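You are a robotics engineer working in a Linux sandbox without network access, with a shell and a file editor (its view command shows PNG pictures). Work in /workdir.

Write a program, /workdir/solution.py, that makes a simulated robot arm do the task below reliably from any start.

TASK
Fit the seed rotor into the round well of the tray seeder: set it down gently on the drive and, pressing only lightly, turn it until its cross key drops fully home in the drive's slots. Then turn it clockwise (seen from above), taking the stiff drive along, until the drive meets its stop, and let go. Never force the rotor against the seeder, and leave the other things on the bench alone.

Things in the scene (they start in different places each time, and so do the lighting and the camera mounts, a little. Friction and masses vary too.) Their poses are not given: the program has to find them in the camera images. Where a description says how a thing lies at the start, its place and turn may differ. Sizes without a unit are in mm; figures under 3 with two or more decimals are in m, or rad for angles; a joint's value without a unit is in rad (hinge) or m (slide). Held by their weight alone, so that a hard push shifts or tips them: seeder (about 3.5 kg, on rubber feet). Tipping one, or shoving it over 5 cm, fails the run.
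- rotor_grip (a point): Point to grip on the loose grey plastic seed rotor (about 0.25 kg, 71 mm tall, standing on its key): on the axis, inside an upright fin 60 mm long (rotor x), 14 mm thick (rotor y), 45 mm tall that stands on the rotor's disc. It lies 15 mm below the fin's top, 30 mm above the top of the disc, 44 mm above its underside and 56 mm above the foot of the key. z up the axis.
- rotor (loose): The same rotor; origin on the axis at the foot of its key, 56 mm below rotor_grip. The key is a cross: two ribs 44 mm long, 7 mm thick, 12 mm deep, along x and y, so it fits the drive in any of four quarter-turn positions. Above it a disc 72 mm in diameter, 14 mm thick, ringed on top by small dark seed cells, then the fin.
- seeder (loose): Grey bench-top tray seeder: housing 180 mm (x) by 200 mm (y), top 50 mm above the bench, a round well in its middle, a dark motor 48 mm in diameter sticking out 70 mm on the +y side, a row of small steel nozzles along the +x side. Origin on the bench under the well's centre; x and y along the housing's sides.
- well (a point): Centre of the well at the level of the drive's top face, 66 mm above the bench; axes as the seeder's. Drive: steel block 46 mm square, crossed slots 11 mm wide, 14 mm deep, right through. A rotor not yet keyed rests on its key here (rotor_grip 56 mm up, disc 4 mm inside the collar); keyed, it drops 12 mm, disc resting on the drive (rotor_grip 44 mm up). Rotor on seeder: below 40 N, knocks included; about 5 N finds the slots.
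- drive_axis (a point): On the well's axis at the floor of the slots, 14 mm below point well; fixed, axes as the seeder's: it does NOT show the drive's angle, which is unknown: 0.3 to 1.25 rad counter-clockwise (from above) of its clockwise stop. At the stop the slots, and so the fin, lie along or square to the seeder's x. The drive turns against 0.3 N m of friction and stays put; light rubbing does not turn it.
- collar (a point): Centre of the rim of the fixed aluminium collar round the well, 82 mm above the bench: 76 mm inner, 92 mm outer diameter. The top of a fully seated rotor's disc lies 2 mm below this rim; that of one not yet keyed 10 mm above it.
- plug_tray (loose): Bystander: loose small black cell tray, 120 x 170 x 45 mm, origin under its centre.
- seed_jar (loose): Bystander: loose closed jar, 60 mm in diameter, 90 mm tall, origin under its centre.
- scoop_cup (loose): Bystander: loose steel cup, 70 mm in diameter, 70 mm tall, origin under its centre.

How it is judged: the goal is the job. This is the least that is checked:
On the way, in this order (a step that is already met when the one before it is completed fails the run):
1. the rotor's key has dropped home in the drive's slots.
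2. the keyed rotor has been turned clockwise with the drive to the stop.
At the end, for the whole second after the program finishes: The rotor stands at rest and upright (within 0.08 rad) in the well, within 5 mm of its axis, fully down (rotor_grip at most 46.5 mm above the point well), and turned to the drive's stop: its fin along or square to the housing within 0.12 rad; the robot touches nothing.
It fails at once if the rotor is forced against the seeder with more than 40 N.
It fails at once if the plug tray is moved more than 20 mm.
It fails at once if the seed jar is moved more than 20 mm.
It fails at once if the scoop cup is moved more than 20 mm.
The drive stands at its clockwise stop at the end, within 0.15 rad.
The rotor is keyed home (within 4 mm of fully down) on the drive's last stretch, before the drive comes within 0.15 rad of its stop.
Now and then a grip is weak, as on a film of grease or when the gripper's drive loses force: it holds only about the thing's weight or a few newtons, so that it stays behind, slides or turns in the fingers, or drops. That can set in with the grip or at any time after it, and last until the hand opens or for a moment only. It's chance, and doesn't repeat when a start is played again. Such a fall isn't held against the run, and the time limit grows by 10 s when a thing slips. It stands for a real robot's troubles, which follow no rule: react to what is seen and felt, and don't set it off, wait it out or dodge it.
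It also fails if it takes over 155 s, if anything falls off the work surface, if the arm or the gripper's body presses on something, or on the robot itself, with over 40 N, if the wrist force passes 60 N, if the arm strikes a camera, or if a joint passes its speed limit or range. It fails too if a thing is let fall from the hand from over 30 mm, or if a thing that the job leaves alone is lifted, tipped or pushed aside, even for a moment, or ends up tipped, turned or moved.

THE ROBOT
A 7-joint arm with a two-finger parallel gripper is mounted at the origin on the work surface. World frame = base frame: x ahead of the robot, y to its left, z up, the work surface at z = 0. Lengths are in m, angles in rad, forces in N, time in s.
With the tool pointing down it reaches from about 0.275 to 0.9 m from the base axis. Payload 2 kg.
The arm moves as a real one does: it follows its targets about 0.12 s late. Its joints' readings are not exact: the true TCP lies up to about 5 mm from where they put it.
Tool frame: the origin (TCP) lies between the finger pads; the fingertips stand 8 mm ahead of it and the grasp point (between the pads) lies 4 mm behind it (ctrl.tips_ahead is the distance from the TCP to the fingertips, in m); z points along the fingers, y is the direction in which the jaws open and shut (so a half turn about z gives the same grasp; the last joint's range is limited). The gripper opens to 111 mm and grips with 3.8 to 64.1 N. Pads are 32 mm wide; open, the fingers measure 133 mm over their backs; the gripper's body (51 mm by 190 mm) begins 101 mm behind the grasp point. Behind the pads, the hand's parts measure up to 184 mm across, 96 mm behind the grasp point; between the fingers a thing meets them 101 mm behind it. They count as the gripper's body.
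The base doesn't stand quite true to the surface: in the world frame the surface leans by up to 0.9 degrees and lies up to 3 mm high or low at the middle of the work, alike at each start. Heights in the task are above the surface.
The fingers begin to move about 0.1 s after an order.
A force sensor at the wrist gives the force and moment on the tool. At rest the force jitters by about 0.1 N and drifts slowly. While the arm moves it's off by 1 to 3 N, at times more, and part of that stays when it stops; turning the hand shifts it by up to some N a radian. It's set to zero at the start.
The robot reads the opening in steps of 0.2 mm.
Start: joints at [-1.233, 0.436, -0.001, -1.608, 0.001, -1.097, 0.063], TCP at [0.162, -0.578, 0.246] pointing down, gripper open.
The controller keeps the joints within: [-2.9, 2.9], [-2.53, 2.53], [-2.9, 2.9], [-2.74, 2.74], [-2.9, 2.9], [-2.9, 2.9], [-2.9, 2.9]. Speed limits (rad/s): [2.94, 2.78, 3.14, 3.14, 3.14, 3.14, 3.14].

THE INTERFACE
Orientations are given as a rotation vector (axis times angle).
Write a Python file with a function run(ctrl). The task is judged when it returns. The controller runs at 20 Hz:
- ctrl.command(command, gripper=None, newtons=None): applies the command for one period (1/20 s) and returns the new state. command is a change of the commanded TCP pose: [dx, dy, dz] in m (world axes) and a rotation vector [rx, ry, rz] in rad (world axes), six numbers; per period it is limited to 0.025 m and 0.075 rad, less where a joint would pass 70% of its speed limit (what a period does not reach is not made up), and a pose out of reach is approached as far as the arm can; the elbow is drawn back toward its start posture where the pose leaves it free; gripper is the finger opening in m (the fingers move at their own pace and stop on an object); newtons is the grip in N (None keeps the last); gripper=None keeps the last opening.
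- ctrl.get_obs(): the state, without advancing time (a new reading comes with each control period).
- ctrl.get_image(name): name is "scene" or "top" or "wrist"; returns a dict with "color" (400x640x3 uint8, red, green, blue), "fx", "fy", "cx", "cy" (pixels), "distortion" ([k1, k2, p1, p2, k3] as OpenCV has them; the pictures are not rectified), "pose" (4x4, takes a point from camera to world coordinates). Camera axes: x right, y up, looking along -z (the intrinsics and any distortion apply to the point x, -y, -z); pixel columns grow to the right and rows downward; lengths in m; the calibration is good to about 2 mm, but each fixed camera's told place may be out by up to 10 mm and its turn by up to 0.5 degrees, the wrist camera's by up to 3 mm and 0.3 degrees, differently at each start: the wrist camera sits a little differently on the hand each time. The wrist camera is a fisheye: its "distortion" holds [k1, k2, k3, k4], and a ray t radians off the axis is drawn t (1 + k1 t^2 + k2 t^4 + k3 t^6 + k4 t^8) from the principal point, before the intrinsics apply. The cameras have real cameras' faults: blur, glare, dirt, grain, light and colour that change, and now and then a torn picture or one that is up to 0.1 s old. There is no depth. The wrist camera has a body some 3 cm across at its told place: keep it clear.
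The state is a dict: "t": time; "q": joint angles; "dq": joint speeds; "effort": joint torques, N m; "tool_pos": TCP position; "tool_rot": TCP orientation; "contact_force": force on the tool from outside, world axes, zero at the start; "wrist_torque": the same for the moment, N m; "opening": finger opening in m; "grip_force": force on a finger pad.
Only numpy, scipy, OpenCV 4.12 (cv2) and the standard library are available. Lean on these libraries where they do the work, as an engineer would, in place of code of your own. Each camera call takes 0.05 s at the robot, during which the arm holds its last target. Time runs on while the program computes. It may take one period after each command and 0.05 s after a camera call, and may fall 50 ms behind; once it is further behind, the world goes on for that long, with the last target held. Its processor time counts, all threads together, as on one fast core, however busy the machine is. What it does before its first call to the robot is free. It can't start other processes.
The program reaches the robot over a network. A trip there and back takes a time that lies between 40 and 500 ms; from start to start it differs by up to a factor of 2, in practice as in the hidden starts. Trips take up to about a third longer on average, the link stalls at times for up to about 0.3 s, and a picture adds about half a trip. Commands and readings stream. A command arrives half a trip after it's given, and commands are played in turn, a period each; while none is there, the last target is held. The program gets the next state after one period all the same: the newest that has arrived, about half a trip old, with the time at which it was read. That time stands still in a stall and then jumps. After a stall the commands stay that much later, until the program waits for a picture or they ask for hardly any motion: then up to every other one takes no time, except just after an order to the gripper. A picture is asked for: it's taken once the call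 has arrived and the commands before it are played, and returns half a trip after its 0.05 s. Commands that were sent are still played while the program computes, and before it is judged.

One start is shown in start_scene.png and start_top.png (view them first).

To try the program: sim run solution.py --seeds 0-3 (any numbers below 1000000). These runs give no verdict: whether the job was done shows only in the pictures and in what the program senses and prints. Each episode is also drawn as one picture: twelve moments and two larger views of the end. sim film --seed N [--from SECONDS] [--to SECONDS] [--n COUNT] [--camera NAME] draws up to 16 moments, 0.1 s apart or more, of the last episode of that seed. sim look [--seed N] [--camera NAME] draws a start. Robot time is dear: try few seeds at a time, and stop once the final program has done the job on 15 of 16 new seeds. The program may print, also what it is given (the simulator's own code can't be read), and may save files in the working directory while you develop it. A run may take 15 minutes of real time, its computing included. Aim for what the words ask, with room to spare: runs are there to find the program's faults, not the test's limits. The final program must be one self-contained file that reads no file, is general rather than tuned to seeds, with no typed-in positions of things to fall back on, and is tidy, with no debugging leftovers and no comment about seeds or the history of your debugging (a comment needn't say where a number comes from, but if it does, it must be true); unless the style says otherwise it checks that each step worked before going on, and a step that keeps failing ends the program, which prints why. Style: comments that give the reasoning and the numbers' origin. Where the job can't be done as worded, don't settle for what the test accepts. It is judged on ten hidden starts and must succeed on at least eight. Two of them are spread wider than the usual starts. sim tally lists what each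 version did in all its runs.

```bash
cd /workdir; ls -la; sim --help; nproc; python3 -c "import numpy,scipy,cv2;print(numpy.__version__,scipy.__version__,cv2.__version__)"
```

View /workdir/start_scene.png

View /workdir/start_top.png

```text
total 676
drwxr-xr-x  3 agent agent   4096 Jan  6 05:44 .
drwxr-xr-x 23 root  root    4096 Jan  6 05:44 ..
drwxr-xr-x  2 agent agent   4096 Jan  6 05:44 pics
-rw-r--r--  1 agent agent 326872 Jan  1  1970 start_scene.png
-rw-r--r--  1 agent agent 350539 Jan  1  1970 start_top.png
usage: sim [-h] {run,look,film,tally} ...

positional arguments:
  {run,look,film,tally}

options:
  -h, --help            show this help message and exit
4
2.3.5 1.16.1 4.12.0
```

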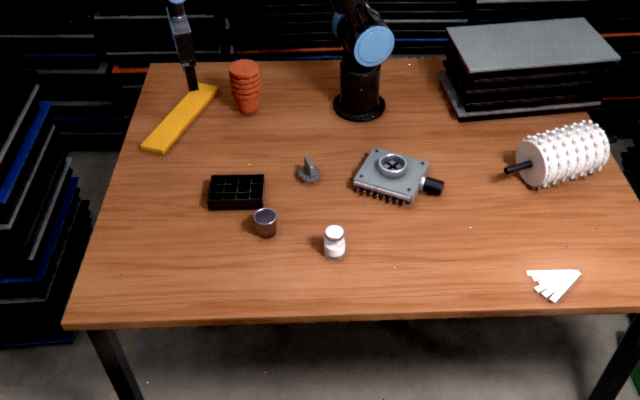

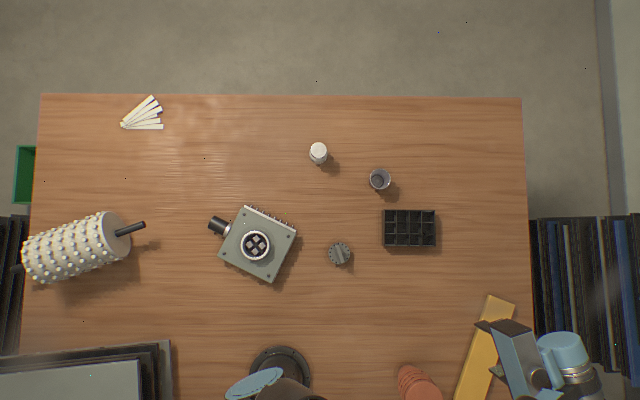

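```bash
cd /workdir; for c in run look film tally; do sim $c --help; done; ls pics; sim tally
```

```bash
cd /workdir; for s in 1 2 3; do sim look --seed $s --camera top; done; sim look --seed 1 --camera wrist; ls -la pics
```

```text
usage: sim run [-h] [--seeds SEEDS] [--film] program

positional arguments:
  program

options:
  -h, --help     show this help message and exit
  --seeds SEEDS
  --film
usage: sim look [-h] [--seed SEED] [--camera CAMERA]

options:
  -h, --help       show this help message and exit
  --seed SEED
  --camera CAMERA
usage: sim film [-h] [--seed SEED] [--from START] [--to STOP] [--n N]
                [--camera CAMERA]

options:
  -h, --help       show this help message and exit
  --seed SEED
  --from START
  --to STOP
  --n N
  --camera CAMERA
usage: sim tally [-h] [program]

positional arguments:
  program

options:
  -h, --help  show this help message and exit
no runs yet
```

```text
picture: /workdir/pics/look_1.png
picture: /workdir/pics/look_2.png
picture: /workdir/pics/look_3.png
picture: /workdir/pics/look_4.png
total 1584
drwxr-xr-x 2 agent agent   4096 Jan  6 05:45 .
drwxr-xr-x 3 agent agent   4096 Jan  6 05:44 ..
-rw-r--r-- 1 agent agent 362969 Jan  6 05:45 look_1.png
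-rw-r--r-- 1 agent agent 528913 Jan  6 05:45 look_2.png
-rw-r--r-- 1 agent agent 403445 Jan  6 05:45 look_3.png
-rw-r--r-- 1 agent agent 307658 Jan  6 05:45 look_4.png
```

```bash
cd /workdir; for s in 4 5 6 7 8 9; do sim look --seed $s --camera top; done; python3 -c "
import cv2,numpy as np
im=[cv2.imread(f'pics/look_{i}.png') for i in range(1,11)]
print([i.shape for i in im])
cv2.imwrite('m.png',np.vstack([np.hstack(im[i:i+2]) for i in range(0,10,2)]))"
```

View /workdir/m.png

```text
picture: /workdir/pics/look_5.png
picture: /workdir/pics/look_6.png
picture: /workdir/pics/look_7.png
picture: /workdir/pics/look_8.png
picture: /workdir/pics/look_9.png
picture: /workdir/pics/look_10.png
[(400, 640, 3), (400, 640, 3), (400, 640, 3), (400, 640, 3), (400, 640, 3), (400, 640, 3), (400, 640, 3), (400, 640, 3), (400, 640, 3), (400, 640, 3)]
```

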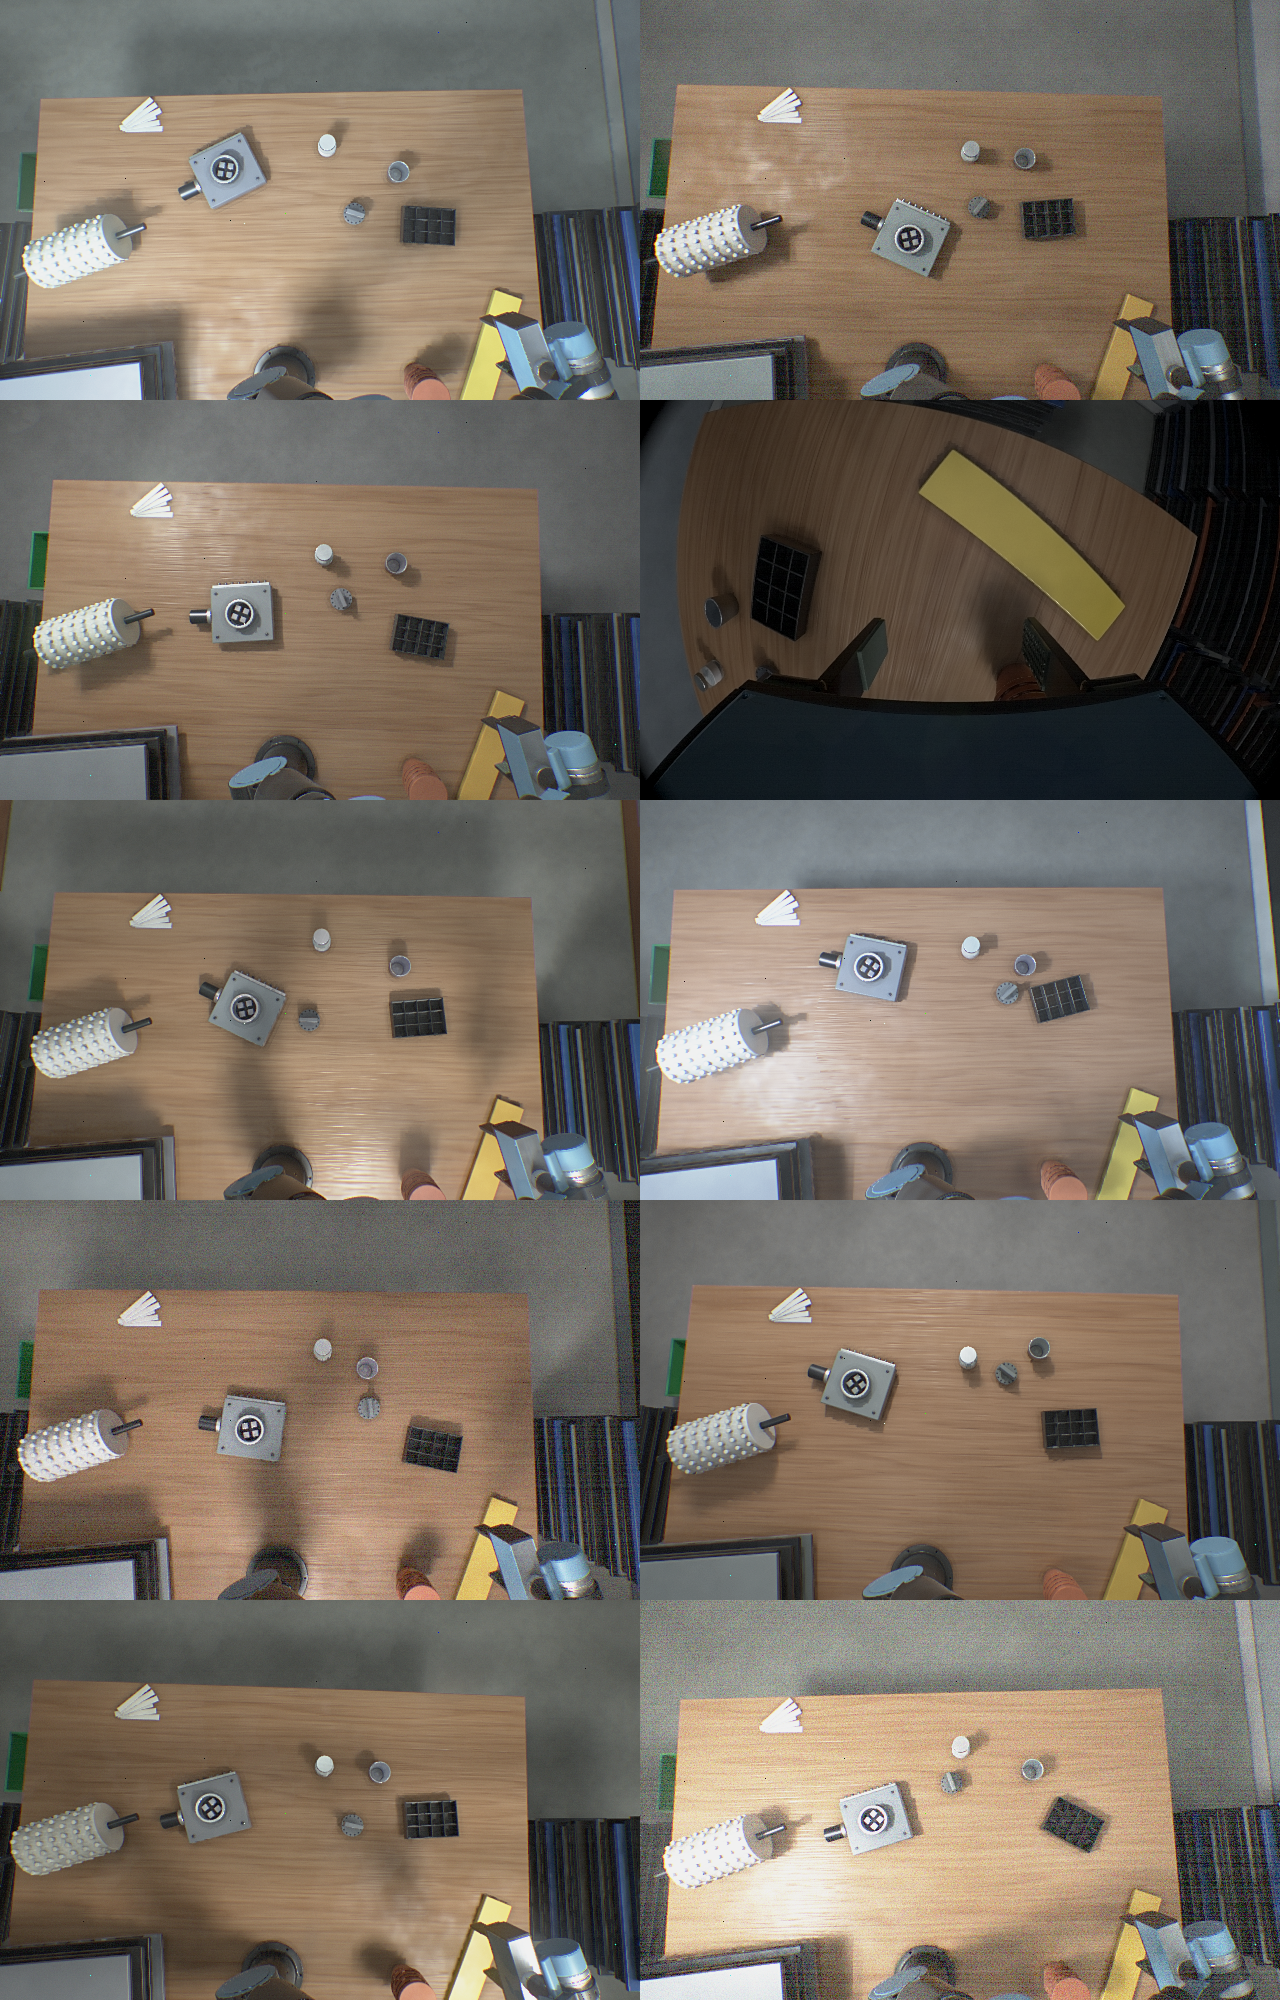

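```bash
mkdir -p /workdir/dev /workdir/d; cd /workdir; cat > dev/probe0.py <<'E'
import numpy as np, pickle, time
from scipy.spatial.transform import Rotation as R
def run(ctrl):
    np.set_printoptions(precision=4,suppress=True,linewidth=150)
    o=ctrl.get_obs(); print(o, ctrl.tips_ahead, [a for a in dir(ctrl) if a[0]!='_'])
    out={}
    for n in ('top','scene','wrist'):
        im=ctrl.get_image(n); out[n]=im; print(n,{k:v for k,v in im.items() if k!='color'}, ctrl.get_obs()['t'])
    out['obs']=ctrl.get_obs()
    T=np.eye(4);T[:3,:3]=R.from_rotvec(o['tool_rot']).as_matrix();T[:3,3]=o['tool_pos']
    print(T); print(np.linalg.inv(T)@out['wrist']['pose'])
    pickle.dump(out,open(f'd/p0_{int(time.time()*1000)%100000000}.pkl','wb'))
E
sim run dev/probe0.py --seeds 0; ls d
```

```text
seed 0: ran (3.93 s)
  peaks (forces smoothed over 0.04 s; joint_speed as a share of its limit): {'wrist_N': 0.02, 'joint_speed': 0.0}
  printed:
    {'t': 0.0, 'q': array([-1.2326,  0.4363, -0.0011, -1.609 ,  0.0007, -1.0971,  0.063 ]), 'dq': array([-0.0029, -0.0011, -0.0022, -0.0004,  0.0013,  0.0047,  0.0004]), 'effort': array([ -0.3339, -45.1863,  -2.2444,  13.7971,  -0.7209,  -0.0317,   0.0092]), 'tool_pos': array([ 0.1622, -0.5772,  0.2462]), 'tool_rot': array([-2.5034,  1.8971,  0.0009]), 'contact_force': array([0., 0., 0.]), 'wrist_torque': array([-0.0017, -0.0011, -0.0026]), 'grip_force': 0.0, 'opening': 0.111241} 0.008 ['MotionError', 'command', 'get_image', 'get_obs', 'tips_ahead']
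    top {'fx': 366.73, 'fy': 366.79, 'cx': 320.78, 'cy': 191.74, 'distortion': array([-0.0328,  0.0366, -0.0002,  0.    , -0.0126]), 'pose': array([[-0.0102,  0.9936, -0.1121,  0.461 ],
           [-0.9999, -0.0095,  0.007 , -0.1278],
           [ 0.0059,  0.1122,  0.9937,  1.2146],
           [ 0.    ,  0.    ,  0.    ,  1.    ]])} 0.5833
    scene {'fx': 604.5, 'fy': 604.5, 'cx': 332.2, 'cy': 199.0, 'distortion': array([0.0327, 0.    , 0.    , 0.    , 0.    ]), 'pose': array([[ 0.0385, -0.7053,  0.7079,  1.8653],
           [ 0.9992,  0.024 , -0.0305, -0.1699],
           [ 0.0045,  0.7085,  0.7056,  1.3729],
           [ 0.    ,  0.    ,  0.    ,  1.    ]])} 1.5167
    wrist {'fx': 265.145, 'fy': 265.475, 'cx': 315.96, 'cy': 198.75, 'distortion': array([-0.0184, -0.0012, -0.0013,  0.    ]), 'pose': array([[-0.9629,  0.2607,  0.0697,  0.1846],
           [-0.2699, -0.9298, -0.2504, -0.6574],
           [-0.0004, -0.2599,  0.9656,  0.4347],
           [ 0.    ,  0.    ,  0.    ,  1.    ]])} 2.3
    [[ 0.2704 -0.9627 -0.0001  0.1622]
     [-0.9627 -0.2704  0.0008 -0.5772]
     [-0.0008 -0.0001 -1.      0.2462]
     [ 0.      0.      0.      1.    ]]
    [[-0.0005  0.9658  0.2591  0.0831]
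     [ 1.      0.0004  0.0004  0.0001]
     [ 0.0003  0.2591 -0.9658 -0.1886]
     [ 0.      0.      0.      1.    ]]
1 run
p0_14349921.pkl
```

```bash
cd /workdir; cat > dev/t0.py <<'E'
import pickle,glob,cv2,numpy as np
d=pickle.load(open(glob.glob('d/p0_*')[0],'rb'))
im=d['top']
def back(im,u,v,z):
    K=np.array([[im['fx'],0,im['cx']],[0,im['fy'],im['cy']],[0,0,1]])
    x,y=cv2.undistortPoints(np.array([[[u,v]]],float),K,im['distortion'])[0,0]
    r=im['pose'][:3,:3]@[x,-y,-1];o=im['pose'][:3,3];return o+r*(z-o[2])/r[2]
print(back(im,255,245,.082),back(im,339,253,.04))
for uv in [(40,95),(522,97),(20,340),(535,340),(227,170),(230,165),(320,150)]:print(uv,back(im,*uv,0))
c=cv2.resize(im['color'][130:300,190:450,::-1],None,fx=4,fy=4,interpolation=cv2.INTER_CUBIC)
c2=cv2.resize(d['scene']['color'][120:290,200:460,::-1],None,fx=4,fy=4,interpolation=cv2.INTER_CUBIC)
cv2.imwrite('m.png',np.vstack([c,c2]))
E
python3 dev/t0.py
```

View /workdir/m.png

```text
[0.42672779 0.06720737 0.082     ] [ 0.39771601 -0.19177181  0.04      ]
(40, 95) [0.94315947 0.82957928 0.        ]
(522, 97) [ 0.92224549 -0.83839592  0.        ]
(20, 340) [0.12943992 0.83155212 0.        ]
(535, 340) [ 0.11002177 -0.82251849  0.        ]
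(227, 170) [0.67448468 0.17778366 0.        ]
(230, 165) [0.69142263 0.16800285 0.        ]
(320, 150) [ 0.73992657 -0.13515153  0.        ]
```

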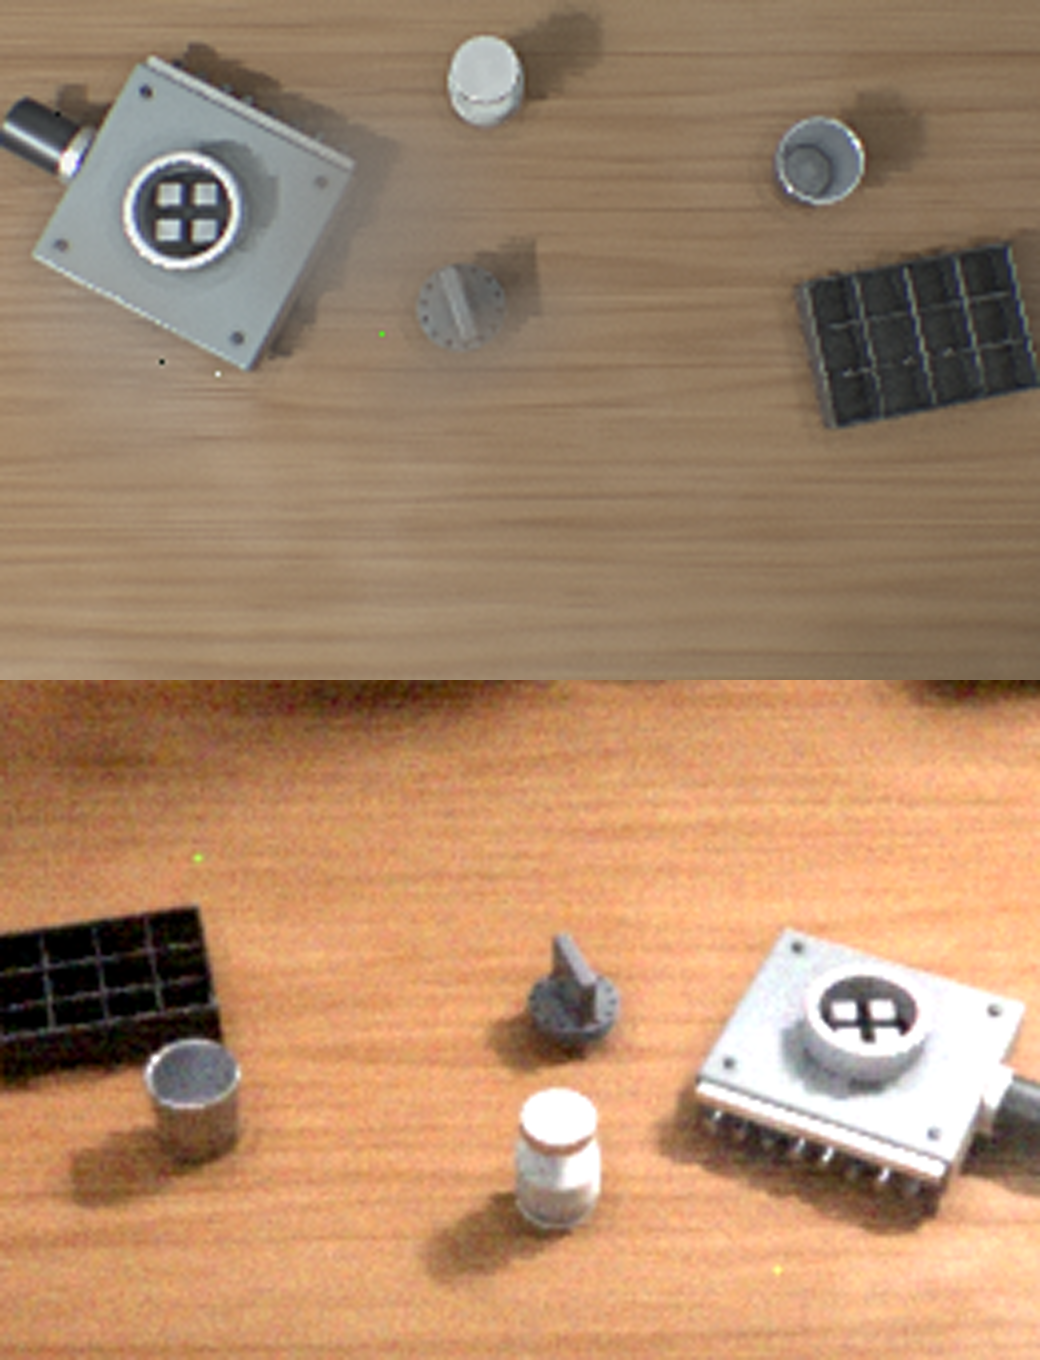

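```bash
cd /workdir; cat > dev/probe1.py <<'E'
import numpy as np, pickle, time, cv2
from scipy.spatial.transform import Rotation as R
def back(im,u,v,z):
    K=np.array([[im['fx'],0,im['cx']],[0,im['fy'],im['cy']],[0,0,1]])
    x,y=cv2.undistortPoints(np.array([[[u,v]]],float),K,im['distortion'])[0,0]
    r=im['pose'][:3,:3]@[x,-y,-1];o=im['pose'][:3,3];return o+r*(z-o[2])/r[2]
def down(yaw): return R.from_euler('z',yaw)*R.from_euler('x',np.pi)
def run(ctrl):
    np.set_printoptions(precision=4,suppress=True,linewidth=150)
    o=ctrl.get_obs(); P=[o['tool_pos'].copy(),R.from_rotvec(o['tool_rot'])]
    log=[];ims=[]
    def move(p,r,v=.25,w=.9):
        p=np.array(p);p0,r0=P; rv=(r*r0.inv()).as_rotvec()
        n=int(max(np.linalg.norm(p-p0)/v,np.linalg.norm(rv)/w,.3)*1.57*20)
        s=(1-np.cos(np.linspace(0,np.pi,n+1)))/2
        for i,ds in enumerate(np.diff(s)):
            o=ctrl.command(np.r_[(p-p0)*ds,rv*ds]); log.append((p0+(p-p0)*s[i+1],o))
        P[:]=p,r
        for i in range(14): o=ctrl.command(np.zeros(6)); log.append((p,o))
        print('t',o['t'],'err',o['tool_pos']-p,(R.from_rotvec(o['tool_rot'])*r.inv()).as_rotvec(),'q',o['q'],'F',o['contact_force'],o['wrist_torque'])
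    def snap(n='wrist'):
        im=ctrl.get_image(n); im['obs']=ctrl.get_obs(); im['name']=n; ims.append(im); return im
    top=snap('top')
    S=back(top,235.4,182.1,.082);Q=back(top,304.9,206.1,.026);print(S,Q)
    move([.45,-.1,.3],down(0));snap()
    for yaw,z in [(0,.2),(0,.12),(1.2,.12),(-1.2,.12)]:
        move([S[0],S[1],z],down(yaw));snap();snap()
    move([Q[0],Q[1],.15],down(0));snap()
    for yaw,z in [(0,.11),(.3,.09),(1.3,.11)]:
        move([Q[0],Q[1],z],down(yaw));snap();snap()
    pickle.dump((ims,log),open('d/p1.pkl','wb'))
E
sim run dev/probe1.py --seeds 0; python3 -c "
import pickle,cv2,numpy as np
ims,log=pickle.load(open('d/p1.pkl','rb'))
im=[ims[i]['color'][...,::-1] for i in (1,2,4,6,8,10,13,15)]
cv2.imwrite('m.png',np.vstack([np.hstack(im[i:i+2]) for i in range(0,8,2)]))"
```

View /workdir/m.png

```text
seed 0: ran (40.21 s)
  peaks (forces smoothed over 0.04 s; joint_speed as a share of its limit): {'wrist_N': 1.73, 'joint_speed': 0.33}
  printed:
    [0.6216 0.1302 0.082 ] [ 0.5487 -0.0841  0.026 ]
    t 4.8167 err [-0.0001 -0.0006  0.0002] [-0.0006 -0.0005  0.0001] q [-0.337   0.1115  0.2246 -1.911  -0.0281 -1.1215 -0.1016] F [-0.955  -0.1713 -0.3276] [0.0136 0.0283 0.0113]
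    t 8.3417 err [-0.0011 -0.0018  0.0007] [-0.0001 -0.0009  0.0011] q [ 0.1459  0.5036  0.1733 -1.612  -0.0974 -1.0336  0.3468] F [-0.9621 -0.2257  0.5465] [0.0316 0.0024 0.0144]
    t 11.4417 err [-0.0016 -0.001  -0.0008] [-0.001   0.0061 -0.0009] q [ 0.196   0.6063  0.1027 -1.6641 -0.0748 -0.8812  0.3295] F [-1.0759 -0.7612 -2.4387] [-0.0023  0.0316  0.0021]
    t 16.025 err [-0.0002 -0.001  -0.0006] [ 0.0008  0.001  -0.0036] q [ 0.0897  0.5847  0.2549 -1.7047 -0.1808 -0.8761 -0.7761] F [-0.7084 -1.3076  0.075 ] [-0.0283  0.0232  0.0146]
    t 22.6667 err [ 0.0001 -0.0002  0.0001] [-0.0007  0.      0.0031] q [ 0.4271  0.689  -0.2538 -1.5724  0.2033 -0.9064  1.2999] F [-0.3165 -0.0686 -0.0271] [ 0.0121 -0.008  -0.0049]
    t 27.3083 err [ 0.0008 -0.0003  0.0003] [-0.0006 -0.0024 -0.0097] q [-0.1391  0.455   0.0745 -1.8486 -0.0446 -0.8372 -0.0326] F [-0.7283 -0.7339 -0.5368] [-0.0579  0.0231  0.0119]
    t 29.425 err [-0.0014 -0.0002  0.0009] [ 0.0006  0.0047 -0.0001] q [-0.1082  0.5171  0.0327 -1.8693 -0.023  -0.7603 -0.0629] F [-1.0025 -0.2188 -0.5514] [0.0009 0.0239 0.0071]
    t 32.325 err [-0.0002 -0.0005  0.0043] [ 0.0015  0.0009 -0.0701] q [-0.1326  0.5353  0.0644 -1.8888 -0.0476 -0.72   -0.2713] F [-1.3053 -0.5815 -0.5062] [-0.0014  0.0522  0.0039]
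    t 36.7167 err [ 0.0001 -0.001  -0.0004] [ 0.0011  0.0002 -0.0114] q [-0.2421  0.4907  0.2099 -1.9149 -0.1429 -0.7505 -1.2401] F [-0.9248 -1.1483 -0.1564] [-0.0312  0.0255  0.0147]
seed 0 drawn, picture: /workdir/pics/film_2_0.png
1 run
```

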